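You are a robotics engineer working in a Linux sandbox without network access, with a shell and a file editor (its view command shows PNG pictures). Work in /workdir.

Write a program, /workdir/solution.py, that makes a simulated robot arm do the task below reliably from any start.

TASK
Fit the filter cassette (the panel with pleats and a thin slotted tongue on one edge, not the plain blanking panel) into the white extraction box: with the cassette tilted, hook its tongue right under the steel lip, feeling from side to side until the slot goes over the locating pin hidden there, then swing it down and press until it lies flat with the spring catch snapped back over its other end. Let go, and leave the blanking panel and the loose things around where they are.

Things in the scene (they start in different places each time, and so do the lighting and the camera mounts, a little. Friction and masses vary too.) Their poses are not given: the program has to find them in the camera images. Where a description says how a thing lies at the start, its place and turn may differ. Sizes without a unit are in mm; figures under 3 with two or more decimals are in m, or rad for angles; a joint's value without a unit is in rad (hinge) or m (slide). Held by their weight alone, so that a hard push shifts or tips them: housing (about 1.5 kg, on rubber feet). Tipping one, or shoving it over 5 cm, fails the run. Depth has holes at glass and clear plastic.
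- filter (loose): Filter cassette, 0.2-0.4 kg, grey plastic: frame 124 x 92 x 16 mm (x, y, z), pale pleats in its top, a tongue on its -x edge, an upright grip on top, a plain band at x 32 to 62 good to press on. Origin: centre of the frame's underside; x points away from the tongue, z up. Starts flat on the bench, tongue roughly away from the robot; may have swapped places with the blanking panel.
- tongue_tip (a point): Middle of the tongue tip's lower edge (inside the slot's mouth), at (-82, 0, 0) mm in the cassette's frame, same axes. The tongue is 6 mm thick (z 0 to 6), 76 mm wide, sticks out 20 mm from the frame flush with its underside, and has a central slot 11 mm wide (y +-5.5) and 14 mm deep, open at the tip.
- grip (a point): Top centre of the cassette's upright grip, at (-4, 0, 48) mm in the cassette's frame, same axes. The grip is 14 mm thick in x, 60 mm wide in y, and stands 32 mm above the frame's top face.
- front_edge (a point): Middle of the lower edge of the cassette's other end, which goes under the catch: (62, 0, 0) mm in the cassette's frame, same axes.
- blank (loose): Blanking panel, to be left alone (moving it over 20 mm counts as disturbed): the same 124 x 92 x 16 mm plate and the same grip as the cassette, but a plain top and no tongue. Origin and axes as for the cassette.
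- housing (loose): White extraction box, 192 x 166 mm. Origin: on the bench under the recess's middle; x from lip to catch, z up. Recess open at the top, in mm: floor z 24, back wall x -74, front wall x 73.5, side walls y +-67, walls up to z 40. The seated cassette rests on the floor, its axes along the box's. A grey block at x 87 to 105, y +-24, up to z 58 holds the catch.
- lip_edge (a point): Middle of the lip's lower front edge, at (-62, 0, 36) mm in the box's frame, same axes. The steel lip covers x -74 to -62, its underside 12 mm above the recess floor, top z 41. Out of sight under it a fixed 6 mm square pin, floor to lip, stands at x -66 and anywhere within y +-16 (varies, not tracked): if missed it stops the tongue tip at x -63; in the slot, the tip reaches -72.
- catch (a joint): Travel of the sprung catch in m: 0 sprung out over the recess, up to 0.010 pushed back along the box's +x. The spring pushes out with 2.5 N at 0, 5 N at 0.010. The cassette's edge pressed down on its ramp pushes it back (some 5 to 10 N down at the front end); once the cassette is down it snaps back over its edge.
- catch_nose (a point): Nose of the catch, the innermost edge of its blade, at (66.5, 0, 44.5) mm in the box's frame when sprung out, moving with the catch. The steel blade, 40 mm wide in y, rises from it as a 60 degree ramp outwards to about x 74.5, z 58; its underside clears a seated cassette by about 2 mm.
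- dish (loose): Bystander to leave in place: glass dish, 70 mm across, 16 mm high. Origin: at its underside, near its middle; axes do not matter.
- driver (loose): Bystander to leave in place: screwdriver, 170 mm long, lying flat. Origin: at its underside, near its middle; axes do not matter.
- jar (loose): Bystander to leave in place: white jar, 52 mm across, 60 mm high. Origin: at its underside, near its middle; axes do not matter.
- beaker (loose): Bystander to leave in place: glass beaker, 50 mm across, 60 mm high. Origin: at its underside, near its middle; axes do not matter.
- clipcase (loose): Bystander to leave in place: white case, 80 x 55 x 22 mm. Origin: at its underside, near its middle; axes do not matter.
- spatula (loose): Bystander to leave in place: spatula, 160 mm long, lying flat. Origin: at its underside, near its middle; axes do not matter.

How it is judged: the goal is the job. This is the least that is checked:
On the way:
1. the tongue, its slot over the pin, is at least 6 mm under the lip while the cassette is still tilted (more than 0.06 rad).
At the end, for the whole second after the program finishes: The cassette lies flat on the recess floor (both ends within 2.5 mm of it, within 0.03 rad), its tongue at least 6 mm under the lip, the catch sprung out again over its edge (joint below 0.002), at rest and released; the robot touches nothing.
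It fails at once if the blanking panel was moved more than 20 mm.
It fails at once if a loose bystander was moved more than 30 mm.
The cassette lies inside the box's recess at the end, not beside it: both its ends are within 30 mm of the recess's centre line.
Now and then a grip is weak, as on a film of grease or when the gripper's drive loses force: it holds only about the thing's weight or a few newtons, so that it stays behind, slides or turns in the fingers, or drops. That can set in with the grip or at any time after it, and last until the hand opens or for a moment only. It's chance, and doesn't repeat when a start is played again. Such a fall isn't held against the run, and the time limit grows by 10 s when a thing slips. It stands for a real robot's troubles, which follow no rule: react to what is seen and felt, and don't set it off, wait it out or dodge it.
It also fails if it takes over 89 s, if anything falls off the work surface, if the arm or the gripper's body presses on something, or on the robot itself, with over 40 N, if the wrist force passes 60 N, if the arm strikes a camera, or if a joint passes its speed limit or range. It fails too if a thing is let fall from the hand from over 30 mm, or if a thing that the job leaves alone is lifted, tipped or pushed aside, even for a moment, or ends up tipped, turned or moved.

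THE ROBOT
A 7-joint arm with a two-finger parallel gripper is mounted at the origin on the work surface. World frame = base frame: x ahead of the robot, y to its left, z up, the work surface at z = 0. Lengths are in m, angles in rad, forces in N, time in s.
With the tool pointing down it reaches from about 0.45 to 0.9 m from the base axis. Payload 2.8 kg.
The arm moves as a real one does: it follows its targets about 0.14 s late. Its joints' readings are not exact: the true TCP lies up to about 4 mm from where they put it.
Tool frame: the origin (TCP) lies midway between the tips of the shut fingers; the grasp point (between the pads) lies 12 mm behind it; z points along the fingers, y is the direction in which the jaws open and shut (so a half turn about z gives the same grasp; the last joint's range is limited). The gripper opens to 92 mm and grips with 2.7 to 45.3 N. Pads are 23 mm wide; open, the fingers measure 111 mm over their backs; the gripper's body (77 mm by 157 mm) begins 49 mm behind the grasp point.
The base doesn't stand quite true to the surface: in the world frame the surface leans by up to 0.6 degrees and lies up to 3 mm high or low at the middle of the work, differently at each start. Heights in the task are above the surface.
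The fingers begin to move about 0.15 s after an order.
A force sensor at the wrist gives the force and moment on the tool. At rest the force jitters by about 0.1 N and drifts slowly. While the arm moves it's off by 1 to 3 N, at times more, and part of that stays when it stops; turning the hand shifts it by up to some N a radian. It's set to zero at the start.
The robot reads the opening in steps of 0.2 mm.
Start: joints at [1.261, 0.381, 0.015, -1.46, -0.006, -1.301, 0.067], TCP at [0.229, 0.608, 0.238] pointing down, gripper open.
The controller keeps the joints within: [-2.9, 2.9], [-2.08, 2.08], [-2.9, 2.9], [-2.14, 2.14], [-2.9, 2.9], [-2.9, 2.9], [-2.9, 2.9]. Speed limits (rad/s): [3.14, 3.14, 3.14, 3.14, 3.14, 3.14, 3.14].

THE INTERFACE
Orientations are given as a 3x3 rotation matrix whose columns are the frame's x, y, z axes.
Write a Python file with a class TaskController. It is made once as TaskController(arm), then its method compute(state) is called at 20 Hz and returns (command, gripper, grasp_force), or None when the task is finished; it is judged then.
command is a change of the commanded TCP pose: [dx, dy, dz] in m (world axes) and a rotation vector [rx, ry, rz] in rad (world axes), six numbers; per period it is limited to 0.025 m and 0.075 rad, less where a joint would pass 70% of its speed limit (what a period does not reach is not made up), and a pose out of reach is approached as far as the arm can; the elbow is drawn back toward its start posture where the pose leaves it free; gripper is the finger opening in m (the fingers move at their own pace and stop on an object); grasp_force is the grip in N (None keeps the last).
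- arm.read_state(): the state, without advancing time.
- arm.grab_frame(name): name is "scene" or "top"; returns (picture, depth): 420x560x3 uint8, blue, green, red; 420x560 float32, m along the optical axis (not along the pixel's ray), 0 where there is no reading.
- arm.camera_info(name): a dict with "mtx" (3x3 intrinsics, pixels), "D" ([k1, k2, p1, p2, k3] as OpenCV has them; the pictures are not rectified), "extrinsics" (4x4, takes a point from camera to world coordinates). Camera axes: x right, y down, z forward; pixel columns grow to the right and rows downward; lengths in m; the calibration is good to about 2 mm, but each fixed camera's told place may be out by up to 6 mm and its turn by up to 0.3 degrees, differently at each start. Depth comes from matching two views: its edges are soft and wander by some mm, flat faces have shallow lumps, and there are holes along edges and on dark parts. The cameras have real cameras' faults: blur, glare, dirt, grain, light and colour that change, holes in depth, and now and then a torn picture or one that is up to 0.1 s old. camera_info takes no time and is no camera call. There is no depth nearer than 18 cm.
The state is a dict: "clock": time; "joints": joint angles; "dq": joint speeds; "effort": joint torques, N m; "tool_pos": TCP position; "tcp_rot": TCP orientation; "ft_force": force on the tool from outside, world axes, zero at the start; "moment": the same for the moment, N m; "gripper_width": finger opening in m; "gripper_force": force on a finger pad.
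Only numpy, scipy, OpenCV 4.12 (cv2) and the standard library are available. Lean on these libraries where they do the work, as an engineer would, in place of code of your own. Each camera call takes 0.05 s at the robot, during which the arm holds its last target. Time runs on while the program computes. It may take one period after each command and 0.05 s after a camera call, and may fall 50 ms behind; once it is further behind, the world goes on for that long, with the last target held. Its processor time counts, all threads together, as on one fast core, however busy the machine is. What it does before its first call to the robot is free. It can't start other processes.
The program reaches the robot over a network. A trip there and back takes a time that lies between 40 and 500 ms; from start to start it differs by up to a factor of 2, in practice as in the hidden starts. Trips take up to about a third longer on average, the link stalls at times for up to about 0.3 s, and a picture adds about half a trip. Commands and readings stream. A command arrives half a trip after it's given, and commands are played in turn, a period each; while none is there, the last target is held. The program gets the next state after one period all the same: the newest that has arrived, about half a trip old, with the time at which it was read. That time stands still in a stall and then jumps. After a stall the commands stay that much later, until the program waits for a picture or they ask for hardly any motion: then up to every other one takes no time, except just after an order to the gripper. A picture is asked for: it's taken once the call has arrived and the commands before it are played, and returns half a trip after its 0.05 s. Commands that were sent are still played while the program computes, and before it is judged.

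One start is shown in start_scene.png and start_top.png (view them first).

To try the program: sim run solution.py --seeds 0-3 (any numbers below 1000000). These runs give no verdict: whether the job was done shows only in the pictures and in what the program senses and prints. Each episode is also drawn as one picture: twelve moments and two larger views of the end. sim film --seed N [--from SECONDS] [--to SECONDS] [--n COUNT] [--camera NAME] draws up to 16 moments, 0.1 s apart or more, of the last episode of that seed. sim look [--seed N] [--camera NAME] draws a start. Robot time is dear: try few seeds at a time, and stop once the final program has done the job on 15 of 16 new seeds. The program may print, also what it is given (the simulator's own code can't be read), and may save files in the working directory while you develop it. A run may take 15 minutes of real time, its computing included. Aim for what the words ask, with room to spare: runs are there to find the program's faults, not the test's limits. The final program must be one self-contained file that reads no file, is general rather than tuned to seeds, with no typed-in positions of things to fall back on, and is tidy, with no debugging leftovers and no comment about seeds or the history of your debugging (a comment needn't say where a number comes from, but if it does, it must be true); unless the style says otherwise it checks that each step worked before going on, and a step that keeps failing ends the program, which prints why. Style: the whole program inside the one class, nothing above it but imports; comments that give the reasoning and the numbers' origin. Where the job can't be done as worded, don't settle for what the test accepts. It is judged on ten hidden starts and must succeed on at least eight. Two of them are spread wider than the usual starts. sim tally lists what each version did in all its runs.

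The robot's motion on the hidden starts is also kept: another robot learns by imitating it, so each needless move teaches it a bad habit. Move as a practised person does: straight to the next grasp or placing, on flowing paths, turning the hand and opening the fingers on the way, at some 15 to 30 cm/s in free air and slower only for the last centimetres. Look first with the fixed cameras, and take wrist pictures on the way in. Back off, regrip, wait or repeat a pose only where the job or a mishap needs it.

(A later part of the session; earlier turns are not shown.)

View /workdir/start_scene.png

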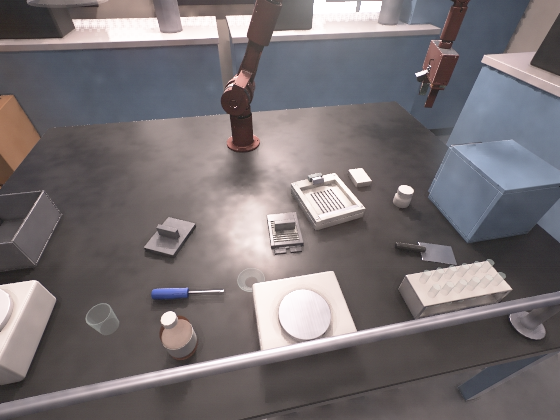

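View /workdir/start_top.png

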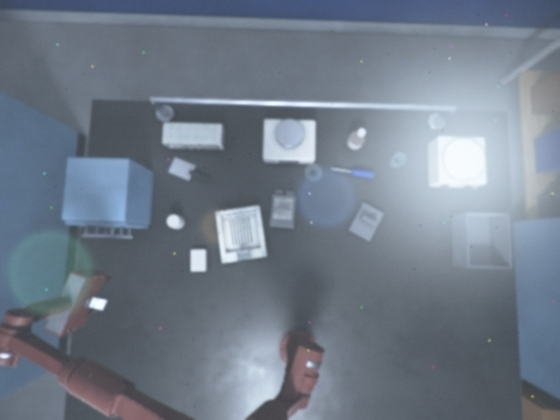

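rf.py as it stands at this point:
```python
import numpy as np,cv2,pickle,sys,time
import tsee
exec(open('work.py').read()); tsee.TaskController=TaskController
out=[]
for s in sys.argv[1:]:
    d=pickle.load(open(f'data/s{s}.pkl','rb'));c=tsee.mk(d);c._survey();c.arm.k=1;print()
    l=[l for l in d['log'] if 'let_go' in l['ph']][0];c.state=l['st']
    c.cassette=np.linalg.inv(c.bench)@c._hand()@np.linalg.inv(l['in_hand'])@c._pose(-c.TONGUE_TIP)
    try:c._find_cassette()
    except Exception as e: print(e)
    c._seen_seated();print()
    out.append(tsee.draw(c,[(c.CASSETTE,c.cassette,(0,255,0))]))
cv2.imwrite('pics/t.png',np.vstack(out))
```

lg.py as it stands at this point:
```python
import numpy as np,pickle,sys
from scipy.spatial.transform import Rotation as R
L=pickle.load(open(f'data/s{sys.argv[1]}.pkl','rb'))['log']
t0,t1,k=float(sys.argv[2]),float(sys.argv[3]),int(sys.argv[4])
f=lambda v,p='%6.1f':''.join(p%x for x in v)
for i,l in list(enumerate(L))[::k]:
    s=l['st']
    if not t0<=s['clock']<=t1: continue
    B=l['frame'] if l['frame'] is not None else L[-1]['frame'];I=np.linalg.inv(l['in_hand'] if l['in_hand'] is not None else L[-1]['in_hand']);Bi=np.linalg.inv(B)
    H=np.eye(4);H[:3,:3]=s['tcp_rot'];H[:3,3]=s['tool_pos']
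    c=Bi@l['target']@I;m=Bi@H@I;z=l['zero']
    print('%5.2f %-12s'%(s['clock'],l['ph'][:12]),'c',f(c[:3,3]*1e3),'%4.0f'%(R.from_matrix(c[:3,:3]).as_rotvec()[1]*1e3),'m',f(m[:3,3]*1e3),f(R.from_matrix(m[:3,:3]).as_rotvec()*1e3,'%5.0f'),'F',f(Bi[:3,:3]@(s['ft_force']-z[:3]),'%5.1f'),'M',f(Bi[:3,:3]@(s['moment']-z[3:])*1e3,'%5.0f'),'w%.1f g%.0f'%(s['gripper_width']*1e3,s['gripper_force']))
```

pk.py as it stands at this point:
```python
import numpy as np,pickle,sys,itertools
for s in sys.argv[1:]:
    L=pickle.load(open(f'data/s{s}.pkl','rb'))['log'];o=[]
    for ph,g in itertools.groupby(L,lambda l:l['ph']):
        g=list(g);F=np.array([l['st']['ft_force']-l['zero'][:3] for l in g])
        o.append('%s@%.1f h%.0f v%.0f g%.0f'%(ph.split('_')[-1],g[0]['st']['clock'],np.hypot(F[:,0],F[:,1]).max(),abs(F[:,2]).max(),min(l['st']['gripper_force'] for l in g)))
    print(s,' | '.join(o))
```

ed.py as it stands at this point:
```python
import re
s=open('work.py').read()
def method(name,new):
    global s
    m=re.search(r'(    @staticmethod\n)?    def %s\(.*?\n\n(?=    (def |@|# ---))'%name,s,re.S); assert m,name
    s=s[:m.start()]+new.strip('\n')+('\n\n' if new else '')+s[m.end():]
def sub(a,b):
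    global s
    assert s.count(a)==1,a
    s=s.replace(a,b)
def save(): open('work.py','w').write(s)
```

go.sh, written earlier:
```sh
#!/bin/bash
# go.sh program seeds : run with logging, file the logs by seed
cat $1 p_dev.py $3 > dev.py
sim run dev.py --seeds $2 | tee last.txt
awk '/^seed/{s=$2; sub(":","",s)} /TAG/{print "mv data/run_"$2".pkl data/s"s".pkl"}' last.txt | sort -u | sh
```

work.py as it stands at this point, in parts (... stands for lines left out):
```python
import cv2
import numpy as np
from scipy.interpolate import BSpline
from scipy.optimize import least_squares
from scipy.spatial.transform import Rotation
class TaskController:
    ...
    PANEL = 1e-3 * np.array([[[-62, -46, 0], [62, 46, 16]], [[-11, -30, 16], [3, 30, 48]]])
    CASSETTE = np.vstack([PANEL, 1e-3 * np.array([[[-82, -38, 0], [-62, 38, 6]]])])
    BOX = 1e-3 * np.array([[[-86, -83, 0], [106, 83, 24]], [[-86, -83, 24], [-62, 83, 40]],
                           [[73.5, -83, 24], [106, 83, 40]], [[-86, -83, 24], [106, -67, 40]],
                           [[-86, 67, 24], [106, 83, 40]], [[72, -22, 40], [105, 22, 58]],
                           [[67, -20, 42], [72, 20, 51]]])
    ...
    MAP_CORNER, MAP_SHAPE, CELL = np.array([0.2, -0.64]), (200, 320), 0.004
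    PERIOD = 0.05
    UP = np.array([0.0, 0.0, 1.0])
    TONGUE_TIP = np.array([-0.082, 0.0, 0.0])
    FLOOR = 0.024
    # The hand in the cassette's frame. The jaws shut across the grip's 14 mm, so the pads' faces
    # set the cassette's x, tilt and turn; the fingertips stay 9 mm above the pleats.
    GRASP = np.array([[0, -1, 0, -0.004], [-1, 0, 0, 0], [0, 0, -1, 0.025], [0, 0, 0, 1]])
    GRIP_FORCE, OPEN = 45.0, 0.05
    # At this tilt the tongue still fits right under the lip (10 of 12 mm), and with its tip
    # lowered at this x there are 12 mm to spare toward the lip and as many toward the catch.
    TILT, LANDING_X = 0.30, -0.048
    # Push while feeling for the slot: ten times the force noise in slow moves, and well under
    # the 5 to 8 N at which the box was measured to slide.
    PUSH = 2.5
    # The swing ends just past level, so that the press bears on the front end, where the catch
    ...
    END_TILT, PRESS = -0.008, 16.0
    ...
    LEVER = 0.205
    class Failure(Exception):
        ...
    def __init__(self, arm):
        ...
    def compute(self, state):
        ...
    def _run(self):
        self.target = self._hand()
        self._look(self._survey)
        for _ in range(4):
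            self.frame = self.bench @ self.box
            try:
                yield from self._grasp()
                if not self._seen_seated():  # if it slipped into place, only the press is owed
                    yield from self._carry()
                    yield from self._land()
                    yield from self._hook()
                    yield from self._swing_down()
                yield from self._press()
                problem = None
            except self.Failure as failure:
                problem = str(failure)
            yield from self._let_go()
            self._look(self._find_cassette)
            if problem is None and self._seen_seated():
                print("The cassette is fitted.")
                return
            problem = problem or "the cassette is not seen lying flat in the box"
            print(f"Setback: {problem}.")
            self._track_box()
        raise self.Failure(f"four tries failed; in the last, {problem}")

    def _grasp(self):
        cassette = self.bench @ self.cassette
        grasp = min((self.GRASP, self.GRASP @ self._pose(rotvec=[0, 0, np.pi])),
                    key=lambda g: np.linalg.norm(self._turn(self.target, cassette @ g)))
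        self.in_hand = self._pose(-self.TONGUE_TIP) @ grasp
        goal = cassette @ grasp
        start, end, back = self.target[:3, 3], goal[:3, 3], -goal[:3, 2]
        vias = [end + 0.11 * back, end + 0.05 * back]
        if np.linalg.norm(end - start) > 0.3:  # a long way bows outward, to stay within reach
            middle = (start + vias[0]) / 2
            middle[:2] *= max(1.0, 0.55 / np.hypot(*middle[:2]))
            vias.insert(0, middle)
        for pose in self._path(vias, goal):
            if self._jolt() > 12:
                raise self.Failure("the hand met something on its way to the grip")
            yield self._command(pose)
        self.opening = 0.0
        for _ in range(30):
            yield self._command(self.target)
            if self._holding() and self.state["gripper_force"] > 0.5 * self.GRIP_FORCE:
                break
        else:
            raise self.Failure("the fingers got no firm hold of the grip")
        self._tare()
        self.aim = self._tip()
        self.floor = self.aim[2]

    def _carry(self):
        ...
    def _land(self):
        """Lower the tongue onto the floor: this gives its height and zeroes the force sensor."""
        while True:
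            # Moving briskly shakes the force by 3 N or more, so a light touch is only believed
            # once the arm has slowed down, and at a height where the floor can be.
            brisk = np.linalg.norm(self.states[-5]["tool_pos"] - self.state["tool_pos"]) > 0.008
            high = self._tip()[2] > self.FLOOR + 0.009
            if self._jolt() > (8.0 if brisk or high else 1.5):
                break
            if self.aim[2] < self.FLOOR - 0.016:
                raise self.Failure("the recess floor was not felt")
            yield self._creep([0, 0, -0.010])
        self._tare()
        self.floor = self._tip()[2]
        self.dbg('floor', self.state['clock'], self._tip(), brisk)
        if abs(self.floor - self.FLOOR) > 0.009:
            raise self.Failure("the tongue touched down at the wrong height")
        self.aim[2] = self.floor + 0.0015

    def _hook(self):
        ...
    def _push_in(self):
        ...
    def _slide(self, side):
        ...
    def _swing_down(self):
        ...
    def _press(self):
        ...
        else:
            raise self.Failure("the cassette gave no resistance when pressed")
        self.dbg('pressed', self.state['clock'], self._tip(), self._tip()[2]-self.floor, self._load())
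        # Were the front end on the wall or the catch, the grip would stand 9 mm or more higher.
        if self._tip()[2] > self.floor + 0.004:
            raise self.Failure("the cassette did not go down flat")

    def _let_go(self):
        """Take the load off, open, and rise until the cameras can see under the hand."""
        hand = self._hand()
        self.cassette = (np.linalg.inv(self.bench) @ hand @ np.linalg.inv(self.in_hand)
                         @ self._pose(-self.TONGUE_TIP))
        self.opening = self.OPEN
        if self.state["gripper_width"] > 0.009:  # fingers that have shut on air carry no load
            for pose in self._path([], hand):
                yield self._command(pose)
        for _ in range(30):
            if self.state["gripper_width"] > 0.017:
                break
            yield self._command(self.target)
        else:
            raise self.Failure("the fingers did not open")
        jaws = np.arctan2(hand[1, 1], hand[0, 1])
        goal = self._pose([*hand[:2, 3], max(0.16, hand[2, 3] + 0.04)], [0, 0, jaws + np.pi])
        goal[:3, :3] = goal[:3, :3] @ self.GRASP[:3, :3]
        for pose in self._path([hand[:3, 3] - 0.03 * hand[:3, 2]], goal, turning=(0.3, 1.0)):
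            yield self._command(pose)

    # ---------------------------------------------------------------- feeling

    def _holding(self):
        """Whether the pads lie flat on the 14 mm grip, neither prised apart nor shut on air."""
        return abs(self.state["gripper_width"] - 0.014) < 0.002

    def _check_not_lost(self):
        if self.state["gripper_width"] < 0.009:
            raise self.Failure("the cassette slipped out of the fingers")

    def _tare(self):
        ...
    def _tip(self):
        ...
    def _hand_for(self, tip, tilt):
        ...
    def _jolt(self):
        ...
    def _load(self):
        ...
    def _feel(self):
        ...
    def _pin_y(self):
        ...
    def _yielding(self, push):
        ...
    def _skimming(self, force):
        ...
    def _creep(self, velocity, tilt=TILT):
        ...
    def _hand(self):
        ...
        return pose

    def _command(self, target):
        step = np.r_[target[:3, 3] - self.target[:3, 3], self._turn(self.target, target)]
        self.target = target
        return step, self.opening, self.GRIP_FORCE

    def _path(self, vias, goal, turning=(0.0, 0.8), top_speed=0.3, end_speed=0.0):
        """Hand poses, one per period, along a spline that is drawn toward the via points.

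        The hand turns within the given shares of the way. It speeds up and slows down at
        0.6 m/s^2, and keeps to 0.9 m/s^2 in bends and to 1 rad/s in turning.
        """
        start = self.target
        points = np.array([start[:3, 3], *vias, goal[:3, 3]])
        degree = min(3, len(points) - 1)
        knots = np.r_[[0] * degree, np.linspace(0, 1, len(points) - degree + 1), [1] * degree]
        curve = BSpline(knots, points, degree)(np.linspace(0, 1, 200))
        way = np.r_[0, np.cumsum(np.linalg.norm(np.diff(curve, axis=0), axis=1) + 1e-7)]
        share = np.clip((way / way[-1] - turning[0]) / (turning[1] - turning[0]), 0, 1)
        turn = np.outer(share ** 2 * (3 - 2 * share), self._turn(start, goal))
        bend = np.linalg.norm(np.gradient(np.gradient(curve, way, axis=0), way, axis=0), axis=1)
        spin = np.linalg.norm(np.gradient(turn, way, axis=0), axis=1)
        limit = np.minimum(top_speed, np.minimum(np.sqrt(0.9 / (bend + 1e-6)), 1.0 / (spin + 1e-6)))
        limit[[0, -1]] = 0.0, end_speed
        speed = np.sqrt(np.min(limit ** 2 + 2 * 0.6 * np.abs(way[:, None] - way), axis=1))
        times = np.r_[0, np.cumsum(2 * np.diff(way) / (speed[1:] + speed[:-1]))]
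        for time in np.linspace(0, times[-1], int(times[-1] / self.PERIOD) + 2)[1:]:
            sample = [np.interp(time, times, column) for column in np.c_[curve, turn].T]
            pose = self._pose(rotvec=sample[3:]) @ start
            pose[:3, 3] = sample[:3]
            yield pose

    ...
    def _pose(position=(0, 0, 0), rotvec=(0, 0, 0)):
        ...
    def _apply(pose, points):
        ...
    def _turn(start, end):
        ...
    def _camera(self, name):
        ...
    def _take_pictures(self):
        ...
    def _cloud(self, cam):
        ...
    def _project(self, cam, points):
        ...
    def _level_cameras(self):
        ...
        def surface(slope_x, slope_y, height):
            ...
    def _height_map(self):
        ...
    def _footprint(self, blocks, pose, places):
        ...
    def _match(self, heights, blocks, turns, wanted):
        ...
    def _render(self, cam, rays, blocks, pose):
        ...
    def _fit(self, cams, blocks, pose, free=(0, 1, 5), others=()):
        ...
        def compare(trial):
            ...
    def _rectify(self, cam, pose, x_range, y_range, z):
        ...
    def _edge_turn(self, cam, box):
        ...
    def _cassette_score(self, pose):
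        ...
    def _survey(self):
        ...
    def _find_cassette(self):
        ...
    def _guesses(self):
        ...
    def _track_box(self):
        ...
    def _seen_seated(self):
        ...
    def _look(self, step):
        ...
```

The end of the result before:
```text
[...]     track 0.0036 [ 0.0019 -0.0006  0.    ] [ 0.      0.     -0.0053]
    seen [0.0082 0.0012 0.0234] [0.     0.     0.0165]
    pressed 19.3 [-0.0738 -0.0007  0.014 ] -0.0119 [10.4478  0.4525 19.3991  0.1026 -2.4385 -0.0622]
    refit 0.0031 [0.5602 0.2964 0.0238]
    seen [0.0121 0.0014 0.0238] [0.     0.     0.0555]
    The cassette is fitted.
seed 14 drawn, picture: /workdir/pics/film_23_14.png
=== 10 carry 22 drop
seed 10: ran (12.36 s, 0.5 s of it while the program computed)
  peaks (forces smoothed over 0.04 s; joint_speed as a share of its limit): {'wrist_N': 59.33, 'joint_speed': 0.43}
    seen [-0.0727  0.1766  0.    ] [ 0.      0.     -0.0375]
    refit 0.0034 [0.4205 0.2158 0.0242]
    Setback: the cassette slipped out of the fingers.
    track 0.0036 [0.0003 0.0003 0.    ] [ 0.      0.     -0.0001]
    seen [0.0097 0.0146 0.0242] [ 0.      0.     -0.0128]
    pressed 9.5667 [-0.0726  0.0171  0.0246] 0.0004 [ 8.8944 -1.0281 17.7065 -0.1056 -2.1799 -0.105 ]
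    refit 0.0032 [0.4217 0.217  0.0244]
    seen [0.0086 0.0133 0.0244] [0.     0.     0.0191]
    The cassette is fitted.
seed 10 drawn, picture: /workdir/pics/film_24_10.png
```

```bash
cd /workdir; python3 rf.py 12 10 >/dev/null; python3 lg.py 10 5 7.2 2|cut -c1-135; python3 pk.py 10; python3 lg.py 14 16.5 19.5 5|cut -c1-135;  python3 lg.py 12 13.2 14.2 2|cut -c1-135; sim film --seed 12 --from 5.7 --to 7.2 --n 12
```

View /workdir/pics/t.png

```text
 5.06 _carry       c  -85.3  64.9  86.2 -240 m -142.9 157.7  79.4     2  -40  -42 F  -0.2  1.3 -1.6 M     1    3  -14 w13.8 g45
 5.15 _carry       c  -70.6  40.4  83.9 -280 m -137.9 147.4  83.2     2  -55  -31 F   1.4  0.8 -2.5 M    51  126   -3 w13.8 g45
 5.27 _carry       c  -59.4  21.2  80.7 -297 m -128.3 136.5  87.1     4  -93  -37 F  -0.0  1.3 -1.5 M   186  120    1 w13.8 g45
 5.37 _carry       c  -52.2   8.0  74.7 -300 m -114.8 110.1  88.6     1 -145  -28 F  -1.0 -2.3 -4.0 M  -154  160  -28 w13.8 g45
 5.47 _carry       c  -48.8   1.7  63.9 -300 m  -98.9  81.6  88.0     0 -200  -13 F   0.4  1.1 -2.1 M     2  219  -21 w13.8 g45
 5.54 _carry       c  -48.0   0.0  49.3 -300 m  -87.7  63.0  86.7     0 -236   -9 F   0.1 -0.8 -2.7 M    -5  238  -28 w13.8 g45
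 5.54 _carry       c  -48.0  -0.0  39.8 -300 m  -87.7  63.0  86.7     0 -236   -9 F   0.1 -0.8 -2.7 M    -5  238  -28 w13.8 g45
 5.78 _carry       c  -48.0   0.0  36.0 -300 m  -61.4  17.2  79.1     0 -288   -1 F   0.8 -1.0 -0.8 M    -8  145  -37 w28.1 g0
 5.87 _land        c  -48.0   0.0  35.0 -300 m  -57.4   7.0  71.8    -1 -289   -0 F  -0.1 -1.5  0.2 M   -17  158  -21 w27.9 g0
 5.97 _let_go      c  -48.0   0.0  34.5 -300 m  -54.0   2.9  58.4     1 -292   -0 F   1.8 -2.0  1.0 M    -5  190  -30 w8.6 g0
 6.06 _let_go      c  -48.0   0.0  34.5 -300 m  -52.0   1.6  47.2     2 -295   -1 F   1.6 -0.6  1.1 M     5  206  -15 w1.2 g0
 6.17 _let_go      c  -48.0   0.0  34.5 -300 m  -51.7   1.3  43.8     3 -298   -4 F   1.7  0.2 25.2 M   136-1206   29 w0.5 g12
 6.26 _let_go      c  -48.0   0.0  34.5 -300 m  -52.2   0.9  43.6     2 -297   -4 F   3.3  1.9 29.0 M   456-1660   96 w0.5 g14
 6.37 _let_go      c  -48.0   0.0  34.5 -300 m  -53.2   0.6  43.5    -0 -295   -5 F   3.9  1.2 30.5 M   424-1831   81 w0.5 g14
 6.47 _let_go      c  -48.0   0.0  34.5 -300 m  -49.9  -0.2  44.1     0 -302   -4 F  17.1  3.2 45.3 M   830-4539  114 w10.6 g20
 6.56 _let_go      c  -48.7   0.1  37.3 -300 m  -51.1  -3.9  44.4    -6 -293    4 F   3.3 -0.6  4.9 M    69  -27    3 w32.2 g1
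 6.67 _let_go      c  -50.8   0.6  45.5 -300 m  -53.5   3.2  36.5     3 -292   -4 F  -0.2  1.3 -0.1 M    83  202   16 w48.0 g0
 6.76 _let_go      c  -53.9   1.3  59.6 -298 m  -51.7   1.9  35.1     1 -296   -5 F   1.1 -0.5  0.3 M    11  166  -21 w49.6 g0
 6.87 _let_go      c  -59.7   1.9  80.3 -218 m  -50.6   0.3  34.7     2 -297    1 F   1.2 -1.0  0.5 M   -27  167  -24 w50.0 g0
 6.94 _let_go      c  -64.1   2.3  99.1 -121 m  -50.8   1.1  34.7     3 -298   -0 F   0.3 -0.5  0.8 M    -8  210  -18 w50.0 g0
 7.07 _let_go      c  -66.2   2.6 118.3  -29 m  -50.7   3.3  39.3     6 -302   -1 F   0.1 -0.3 -0.8 M    10  206   -5 w50.0 g0
 7.17 _let_go      c  -65.2   2.6 129.2    4 m  -54.8   4.0  51.3     5 -295   -3 F   0.6  0.0 -2.1 M   -24  190  -33 w50.0 g0
10 grasp@0.0 h3 v3 g0 | carry@4.1 h3 v6 g0 | land@5.8 h2 v1 g0 | go@6.0 h30 v61 g0 | grasp@7.3 h11 v8 g0 | press@9.3 h11 v17 g45 | go@9.6 h9 v20 g0 | @10.7 h1 v1 g0
16.60 _grasp       c  -73.8  -0.1  23.4   -0 m  -75.4   0.6  53.1    -4    5   17 F  -1.0 -1.9  1.5 M     3 -309   17 w50.0 g0
16.84 _grasp       c  -73.8  -0.1  23.4   -0 m  -74.3   0.7  28.2    -3    2   17 F  -0.0  0.2  2.7 M    -9 -307   12 w50.0 g0
17.10 _grasp       c  -73.8  -0.1  23.4   -0 m  -74.7   0.7  26.2    -2    4   17 F  -1.7 -0.3  3.4 M   -45-1153    5 w15.9 g5
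17.34 _press       c  -73.7   1.3  23.3    8 m  -73.5   1.1  25.7    -3    1   13 F   5.0  0.0  4.6 M    46-1055 -321 w13.8 g45
17.60 _press       c  -73.7   1.4  20.7    8 m  -73.6   1.3  25.3    -2    5    8 F   4.7  0.3  5.3 M   106-1095 -136 w13.8 g45
17.83 _press       c  -73.7   1.6  18.1    8 m  -73.7   1.3  24.7    -2    9    6 F   4.9  0.4  5.8 M   112-1241  -32 w13.8 g45
18.10 _press       c  -73.7   1.9  15.6    8 m  -73.8   0.4  22.8    -2   10    6 F   3.8  0.8  4.8 M    87-1214  -38 w13.8 g45
18.35 _press       c  -73.7   2.1  12.9    8 m  -73.8  -0.4  20.5    -2   11    7 F   4.2  0.5  4.8 M    78-1171  -69 w13.8 g45
18.60 _press       c  -73.7   2.1  10.3    8 m  -73.8  -0.7  17.9    -3   11    7 F   4.0 -0.2  5.0 M     5-1188  -68 w13.8 g45
18.84 _press       c  -73.7   2.0   7.7    8 m  -73.8  -0.7  15.4    -3   11    7 F   4.0 -0.2  5.4 M   -20-1198  -82 w13.8 g45
19.09 _press       c  -73.7   2.0   5.7    8 m  -73.8  -0.7  14.1    -3   11    7 F   6.9 -0.0 12.1 M    28-1735  -57 w13.8 g49
19.33 _let_go      c  -73.8   1.2   8.1    9 m  -73.8  -0.7  13.9    -3   11    7 F  11.1  0.5 20.6 M   103-2556  -68 w13.8 g52
13.21 _land        c  -48.0  -0.0  23.0 -300 m  -46.0  -4.6  37.1    -7 -323    5 F   0.3  0.1 -1.5 M   -11  419  -10 w13.8 g45
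13.30 _land        c  -48.0   0.0  22.0 -300 m  -46.0  -4.6  36.3    -7 -323    5 F   0.4 -0.2 -1.8 M   -27  406    6 w13.8 g45
13.40 _land        c  -48.0   0.0  21.0 -300 m  -46.0  -4.6  35.2    -7 -323    5 F   0.4 -0.2 -1.7 M   -18  405    5 w13.8 g45
13.49 _land        c  -48.0  -0.0  20.0 -300 m  -46.0  -4.6  34.3    -7 -323    5 F   0.4  0.3 -1.4 M   -32  384   10 w13.8 g45
13.60 _land        c  -48.0  -0.0  19.0 -300 m  -46.2  -4.7  33.8    -8 -322    5 F   1.0  0.4  1.8 M   -16  247   25 w13.8 g45
13.70 _land        c  -48.0   0.0  18.0 -300 m  -46.4  -4.9  33.4    -8 -322    5 F   2.1  1.2  5.3 M    -9  108   32 w13.8 g45
13.79 _hook_push_i c  -48.5  -0.0  34.7 -300 m  -46.1  -4.9  33.0    -8 -323    5 F   1.6  0.8  8.7 M   -40 -269   15 w13.8 g45
13.90 _hook_push_i c  -49.5  -0.1  35.2 -300 m  -45.9  -4.8  32.6    -8 -324    6 F   1.9  0.7 11.2 M   -46 -352   18 w13.8 g45
14.00 _hook_push_i c  -50.5  -0.1  35.3 -300 m  -45.6  -4.9  32.4    -7 -325    6 F   2.1  0.8 10.9 M    16 -310   32 w13.8 g46
14.10 _hook_push_i c  -51.5  -0.0  34.8 -300 m  -45.6  -3.7  37.8    -7 -323    4 F  -0.2 -0.9  1.2 M    77  -97   18 w13.8 g45
14.20 _hook_push_i c  -52.5  -0.0  34.3 -300 m  -45.8  -3.5  42.6    -6 -324    4 F  -0.7 -0.5 -0.0 M    21   -1   -3 w13.8 g45
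picture: /workdir/pics/part_0_12.png
```

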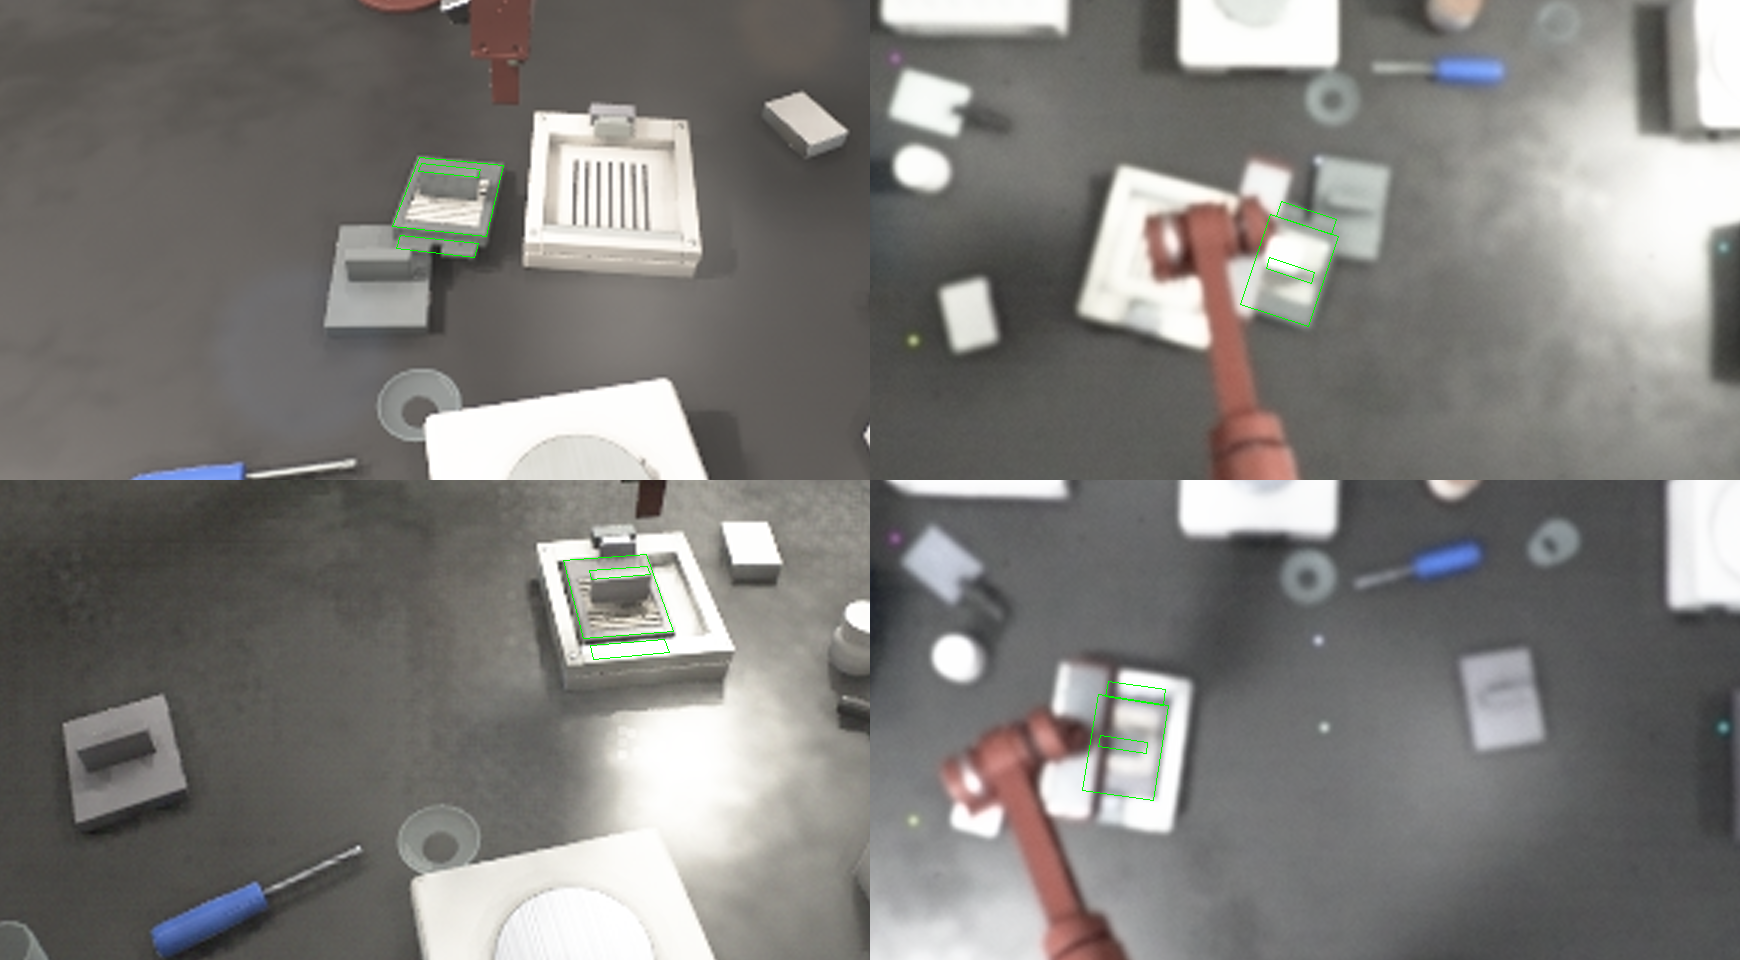

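```bash
cd /workdir; python3 lg.py 12 4.2 12.5 5|cut -c1-85; python3 - <<'E'
import pickle,numpy as np
np.set_printoptions(precision=2,suppress=True,linewidth=150)
for s in (12,10,8,7,5,14,6,4):
    L=pickle.load(open(f'data/s{s}.pkl','rb'))['log'];q=np.array([l['st']['joints'] for l in L]);r=np.array([np.hypot(*l['st']['tool_pos'][:2]) for l in L])
    print(s,q.min(0),q.max(0),r.min().round(3))
    if s==12:
        for l in L[60:220:8]: print(round(l['st']['clock'],1),l['ph'],l['st']['joints'],l['st']['tool_pos'])
E
```

```text
 4.33 _grasp       c -164.9 387.5   6.7   -0 m -157.2 356.1  77.3    -5    3 -115 F  
 4.59 _grasp       c -164.9 387.5  -0.0   -0 m -166.7 387.2  33.3    -3   10 -118 F  
 4.83 _grasp       c -164.9 387.5  -0.0   -0 m -165.0 388.0   6.2    -4    2 -116 F  
 5.08 _grasp       c -164.9 387.5  -0.0   -0 m -166.0 387.2   2.8    -4    4 -115 F  
 5.33 _carry       c -165.0 387.4  18.1   -0 m -165.9 387.2   2.5    -3    2 -114 F  
 5.58 _carry       c -162.0 375.3  63.0   -0 m -165.2 387.6   4.0    -2    1 -116 F  
 5.83 _carry       c -146.1 319.3  86.0  -23 m -163.7 385.6  34.4    -3   -1 -117 F  
 6.08 _carry       c -124.2 246.6  90.1 -100 m -160.1 359.9  75.7    -3    5 -118 F  
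 6.33 _carry       c -100.9 172.9  88.1 -197 m -142.3 295.1  91.2    -4  -38 -102 F  
 6.59 _carry       c  -77.6  99.6  84.3 -275 m -117.3 219.9  92.0    -4 -129  -63 F  
 6.83 _carry       c  -57.5  32.0  78.6 -300 m  -96.0 148.6  90.6    -5 -216  -28 F  
 7.03 _let_go      c  -52.3  13.8  73.0 -300 m  -78.8  92.6  87.5    -6 -267   -8 F  
 7.32 _let_go      c  -52.3  13.8  73.0 -300 m  -56.2  20.9  78.9    -5 -291    6 F  
 7.58 _let_go      c  -54.5  19.4  75.5 -300 m  -53.3  13.4  75.9    -4 -295    3 F  
 7.83 _let_go      c  -68.6  53.5  93.3 -277 m  -54.6  14.6  75.5    -4 -296   -1 F  
 8.08 _let_go      c  -89.9  92.6 131.2  -51 m  -58.6  27.7  81.1    -2 -299    4 F  
 8.33 _let_go      c  -91.6 105.0 146.6  -10 m  -81.5  71.1 110.2    -3 -182   -9 F  
 9.05 _grasp       c  -87.8 120.9 137.7   -1 m  -91.3 104.4 148.4    -5   -7   -8 F  
 9.29 _grasp       c  -86.6 154.9 101.7   89 m  -89.7 117.6 141.0    -5    5  -10 F  
 9.56 _grasp       c  -93.9 166.6  47.1  155 m  -87.8 156.7 106.7    -2   80  -43 F  
 9.80 _grasp       c  -97.7 167.1  21.9  155 m  -89.8 161.0  60.5    -7  119  -49 F  
10.05 _grasp       c  -97.8 167.1  21.2  155 m  -95.5 165.1  35.3    -3  129  -53 F  
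10.30 _grasp       c  -97.8 167.1  21.2  155 m  -96.3 163.8  32.2    -3  131  -50 F  
10.54 _carry       c  -98.0 167.1  39.3  155 m  -96.3 162.9  32.1    -2  132  -45 F  
10.80 _carry       c  -96.6 159.9  86.0  130 m  -94.9 163.7  47.0     1  128  -49 F  
11.04 _carry       c  -83.9 114.5 100.1  -22 m  -94.5 156.4  89.5    -3  108  -47 F  
11.31 _carry       c  -60.9  45.1  88.6 -248 m  -82.8 113.6 110.3    -4  -38  -32 F  
11.55 _carry       c  -49.4   4.6  71.3 -300 m  -63.9  46.9 101.6    -7 -237   -2 F  
11.80 _carry       c  -48.0   0.0  39.9 -300 m  -49.6   2.2  84.1    -8 -310   11 F  
12.05 _land        c  -48.0  -0.0  34.5 -300 m  -46.7  -5.9  54.7    -9 -319    7 F  
12.30 _land        c  -48.0   0.0  32.0 -300 m  -47.0  -2.9  44.6    -6 -323    1 F  
12 [-0.03  0.07 -0.8  -2.13 -0.01 -1.31 -1.77] [ 1.26  0.47  0.05 -1.46  0.38 -0.63  0.07] 0.438
3.8 _grasp [ 0.41  0.19 -0.45 -1.96  0.1  -1.   -1.28] [ 0.47 -0.04  0.15]
4.2 _grasp [ 0.19  0.28 -0.48 -1.94  0.16 -0.95 -1.57] [ 0.46 -0.15  0.12]
4.6 _grasp [ 0.    0.41 -0.44 -1.94  0.24 -0.82 -1.76] [ 0.46 -0.22  0.05]
5.0 _grasp [-0.02  0.45 -0.41 -1.95  0.25 -0.78 -1.77] [ 0.46 -0.22  0.03]
5.4 _carry [-0.03  0.44 -0.4  -1.95  0.24 -0.78 -1.76] [ 0.46 -0.22  0.03]
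5.8 _carry [-0.01  0.39 -0.41 -1.94  0.21 -0.84 -1.73] [ 0.46 -0.22  0.06]
6.2 _carry [ 0.13  0.27 -0.41 -1.94  0.13 -0.96 -1.54] [ 0.46 -0.15  0.11]
6.6 _carry [ 0.26  0.25 -0.32 -1.92  0.12 -1.11 -1.37] [ 0.46 -0.04  0.13]
7.0 _let_go [ 0.36  0.3  -0.2  -1.85  0.18 -1.24 -1.22] [0.46 0.08 0.13]
7.4 _let_go [ 0.43  0.33 -0.12 -1.83  0.2  -1.24 -1.1 ] [0.45 0.16 0.12]
7.8 _let_go [ 0.41  0.33 -0.11 -1.83  0.2  -1.24 -1.09] [0.45 0.16 0.12]
8.2 _let_go [ 0.37  0.28 -0.12 -1.84  0.16 -1.24 -1.13] [0.46 0.12 0.14]
9.1 _grasp [ 0.4   0.09 -0.18 -1.98  0.02 -1.07 -1.09] [0.46 0.07 0.17]
9.5 _grasp [ 0.42  0.07 -0.25 -2.09 -0.01 -0.91 -1.1 ] [0.44 0.03 0.13]
9.9 _grasp [ 0.8   0.29 -0.69 -2.13  0.22 -0.66 -1.28] [0.44 0.01 0.06]
10.3 _grasp [ 0.8   0.35 -0.71 -2.13  0.29 -0.63 -1.34] [0.45 0.01 0.04]
10.7 _carry [ 0.82  0.34 -0.72 -2.13  0.27 -0.64 -1.33] [0.44 0.01 0.05]
11.1 _carry [ 0.92  0.25 -0.8  -2.05  0.18 -0.83 -1.24] [0.45 0.02 0.11]
11.5 _carry [ 0.81  0.37 -0.64 -1.82  0.32 -1.21 -1.27] [0.45 0.11 0.14]
11.9 _carry [ 0.73  0.45 -0.48 -1.74  0.38 -1.28 -1.22] [0.45 0.18 0.12]
10 [ 0.42  0.13 -0.31 -2.06 -0.   -1.3  -1.39] [ 1.26  0.39  0.02 -1.46  0.23 -0.78  0.07] 0.471
8 [ 0.23  0.2  -0.25 -1.92 -0.   -1.3  -1.9 ] [ 1.26  0.5   0.04 -1.46  0.13 -0.81  0.07] 0.501
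7 [-0.03  0.18 -0.34 -2.01 -0.   -1.3  -1.7 ] [ 1.26  0.48  0.07 -1.46  0.18 -0.79  0.07] 0.473
5 [-0.35  0.12 -0.55 -1.97 -0.01 -1.32 -1.67] [ 1.26  0.61  0.15 -1.46  0.27 -0.81  0.07] 0.456
14 [-0.26  0.16 -0.31 -1.86 -0.02 -1.4  -2.24] [ 1.26  0.67  0.11 -1.38  0.16 -0.88  0.07] 0.501
6 [ 0.08  0.17 -0.36 -2.01 -0.   -1.3  -1.97] [ 1.26  0.44  0.03 -1.46  0.22 -0.8   0.07] 0.476
4 [-0.38  0.15 -0.41 -1.88 -0.   -1.33 -1.63] [ 1.26  0.57  0.12 -1.46  0.18 -0.87  0.07] 0.486
```

```bash
cd /workdir; python3 - <<'E'
from ed import *
sub('''        self._tare()
        self.aim = self._tip()
''','''        # Along the pads, the hold is wherever the hand really came to rest.
        self.in_hand[1:3, 3] = (np.linalg.inv(cassette) @ self._hand())[1:3, 3]
        self._anchor()
        self._tare()
        self.aim = self._tip()
''')
sub('''            self._track_box()
''','''            self._track_box()
            for _ in range(4):  # readings from after the look
                yield self._command(self.target)
            self._anchor()
''')
sub('''    def _path(self,''','''    def _anchor(self):
        """With the arm at rest: write off motion lost at a joint's limit, as it is not made up."""
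        hand = self._hand()
        if (np.linalg.norm(hand[:3, 3] - self.target[:3, 3]) > 0.007
                or np.linalg.norm(self._turn(hand, self.target)) > 0.018):
            self.target = hand

    def _path(self,''')
method('_let_go','''
    def _let_go(self):
        """Take the load off, open, and rise until the cameras can see under the hand."""
        hand = self._hand()
        self.cassette = (np.linalg.inv(self.bench) @ hand @ np.linalg.inv(self.in_hand)
                         @ self._pose(-self.TONGUE_TIP))
        self.opening = self.OPEN
        if self.state["gripper_width"] < self.EMPTY:
            # The arm lags its target; call off any descent before it lands on the fallen cassette.
            while self.target[2, 3] < hand[2, 3]:
                yield self._command(self._pose(0.015 * self.UP) @ self.target)
        else:
            for pose in self._path([], hand):
                yield self._command(pose)
            for _ in range(30):
                if self.state["gripper_width"] > 0.017:
                    break
                yield self._command(self.target)
            else:
                raise self.Failure("the fingers did not open")
        place, back, jaws = self.target[:3, 3], -self.target[:3, 2], self.target[:3, 1]
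        goal = self._pose([*place[:2], max(0.16, place[2] + 0.04)],
                          [0, 0, np.arctan2(-jaws[1], -jaws[0])])
        goal[:3, :3] = goal[:3, :3] @ self.GRASP[:3, :3]  # pointing straight down
        for pose in self._path([place + 0.03 * back], goal, turning=(0.3, 1.0)):
            yield self._command(pose)
''')
sub('''self.state["gripper_width"] < 0.009''','''self.state["gripper_width"] < self.EMPTY''')
sub('''    GRIP_FORCE, OPEN = 45.0, 0.05
''','''    GRIP_FORCE = 45.0
    # Finger openings: 18 mm to spare on either side of the grip, and too narrow to be on it.
    OPEN, EMPTY = 0.05, 0.011
''')
save()
E
f(){ (echo "PHASE,AT,KIND='$2',$3,'$4'"; cat fault.tpl) > f.py; echo "=== $*"; ./go.sh work.py $1 f.py | grep -v -e '^  printed' -e TAG -e ' run$' -e ' box \[' -e panels; }
f 12 carry 22 drop; f 10 carry 22 drop;  f 15 carry 30 drop; f 16 carry 3 drop
```

```text
=== 12 carry 22 drop
seed 12: ran (21.47 s, 0.62 s of it while the program computed)
  peaks (forces smoothed over 0.04 s; joint_speed as a share of its limit): {'wrist_N': 17.61, 'joint_speed': 0.59}
    seen [-0.0834  0.3781  0.    ] [ 0.      0.     -0.1159]
    refit 0.0034 [0.4472 0.0083 0.0086]
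    Setback: the cassette slipped out of the fingers.
    track 0.0032 [ 0.0002 -0.0001  0.    ] [0.     0.     0.0012]
    seen [-0.0184  0.1618  0.0086] [ 0.0026  0.1576 -0.0334]
    floor 13.2333 [-0.0484 -0.0003  0.0229] 0.0
    first 14.7333 [-0.0581 -0.002   0.0247] 0.0163
    slid 15.3417 entered [-0.0633  0.005   0.0247] 0.0091
    home 16.6417 [-0.0688  0.0041  0.0233] 0.0106
    pressed 18.5833 [-0.0724  0.0059  0.0235] 0.0006 [ 2.2225  1.6809 17.2371 -0.3452 -1.4231  0.0177]
    refit 0.003 [0.4623 0.1666 0.0228]
    seen [0.0076 0.0049 0.0228] [ 0.      0.     -0.0034]
    The cassette is fitted.
seed 12 drawn, picture: /workdir/pics/film_25_12.png
=== 10 carry 22 drop
seed 10: ran (22.51 s, 0.54 s of it while the program computed)
  peaks (forces smoothed over 0.04 s; joint_speed as a share of its limit): {'wrist_N': 49.95, 'joint_speed': 0.24}
    seen [-0.0727  0.1766  0.    ] [ 0.      0.     -0.0375]
    refit 0.0034 [0.4083 0.2173 0.0444]
    Setback: the cassette slipped out of the fingers.
    track 0.0039 [ 0.0002 -0.0004  0.    ] [0.    0.    0.003]
    seen [0.022  0.0137 0.0444] [ 0.0015 -0.2557  0.0119]
    floor 11.125 [-0.0514  0.0146  0.0233] 0.0
    first 13.7833 [-0.0694  0.0147  0.0243] 0.0277
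    slid 14.9917 stopped [-0.0703  0.0182  0.0242] 0.0279
    home 16.6667 [-0.0719  0.0153  0.0242] 0.0024
    slid 17.5417 stopped [-0.0728  0.0142  0.0238] 0.0282
    home 17.7833 [-0.0732  0.0139  0.0237] 0.0037
    pressed 19.6333 [-0.0769  0.0162  0.0247] 0.0014 [ 4.7189  1.9876 17.8745  0.6469 -2.2334 -0.0078]
    refit 0.0029 [0.4255 0.2131 0.0247]
    seen [0.0045 0.016  0.0247] [ 0.      0.     -0.0007]
    The cassette is fitted.
seed 10 drawn, picture: /workdir/pics/film_26_10.png
=== 15 carry 30 drop
seed 15: ran (23.52 s, 0.65 s of it while the program computed)
  peaks (forces smoothed over 0.04 s; joint_speed as a share of its limit): {'wrist_N': 18.59, 'joint_speed': 0.37}
    seen [-0.1023  0.3775  0.    ] [0.     0.     0.5883]
    refit 0.0032 [0.4763 0.2092 0.0401]
    Setback: the cassette slipped out of the fingers.
    track 0.0036 [ 0.0003 -0.0004  0.    ] [ 0.      0.     -0.0032]
    seen [0.0053 0.0494 0.0401] [ 0.      0.     -0.1345]
    floor 13.775 [-0.0488  0.0001  0.023 ] 0.0
    first 15.725 [-0.0604  0.0008  0.0244] 0.0092
    slid 17.025 entered [-0.0633  0.0102  0.0254] 0.0111
    home 18.375 [-0.0711  0.0101  0.0235] 0.0107
    pressed 20.3167 [-0.0724  0.0096  0.0242] 0.0011 [ 2.0627  1.6958 19.0285  0.5511 -1.6483 -0.0009]
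    refit 0.0033 [0.4874 0.2463 0.0226]
    seen [0.0076 0.0107 0.0226] [0.     0.     0.0176]
    The cassette is fitted.
seed 15 drawn, picture: /workdir/pics/film_27_15.png
=== 16 carry 3 drop
seed 16: ran (22.57 s, 0.72 s of it while the program computed)
  peaks (forces smoothed over 0.04 s; joint_speed as a share of its limit): {'wrist_N': 23.77, 'joint_speed': 0.2}
    seen [-0.1333  0.5208  0.    ] [ 0.      0.     -0.3761]
    refit 0.0023 [ 0.5408 -0.2586 -0.0007]
    Setback: the cassette slipped out of the fingers.
    track 0.0037 [-0.0001  0.0003  0.    ] [0.     0.     0.0009]
    seen [-0.1322  0.5222 -0.0007] [ 0.      0.     -0.3735]
    floor 13.3417 [-0.0492  0.0015  0.0239] 0.0
    first 14.6917 [-0.0573  0.0012  0.0256] 0.0176
    slid 16.0833 entered [-0.0604  0.0119  0.0253] 0.0083
    home 17.35 [-0.068   0.0124  0.0246] 0.0107
    pressed 19.2917 [-0.0706  0.0124  0.0247] 0.0008 [ 3.2796  2.1816 19.2976  0.5516 -1.7607  0.0127]
    refit 0.0033 [0.3957 0.2491 0.0228]
    seen [0.0092 0.0135 0.0228] [0.     0.     0.0093]
    The cassette is fitted.
seed 16 drawn, picture: /workdir/pics/film_28_16.png
```

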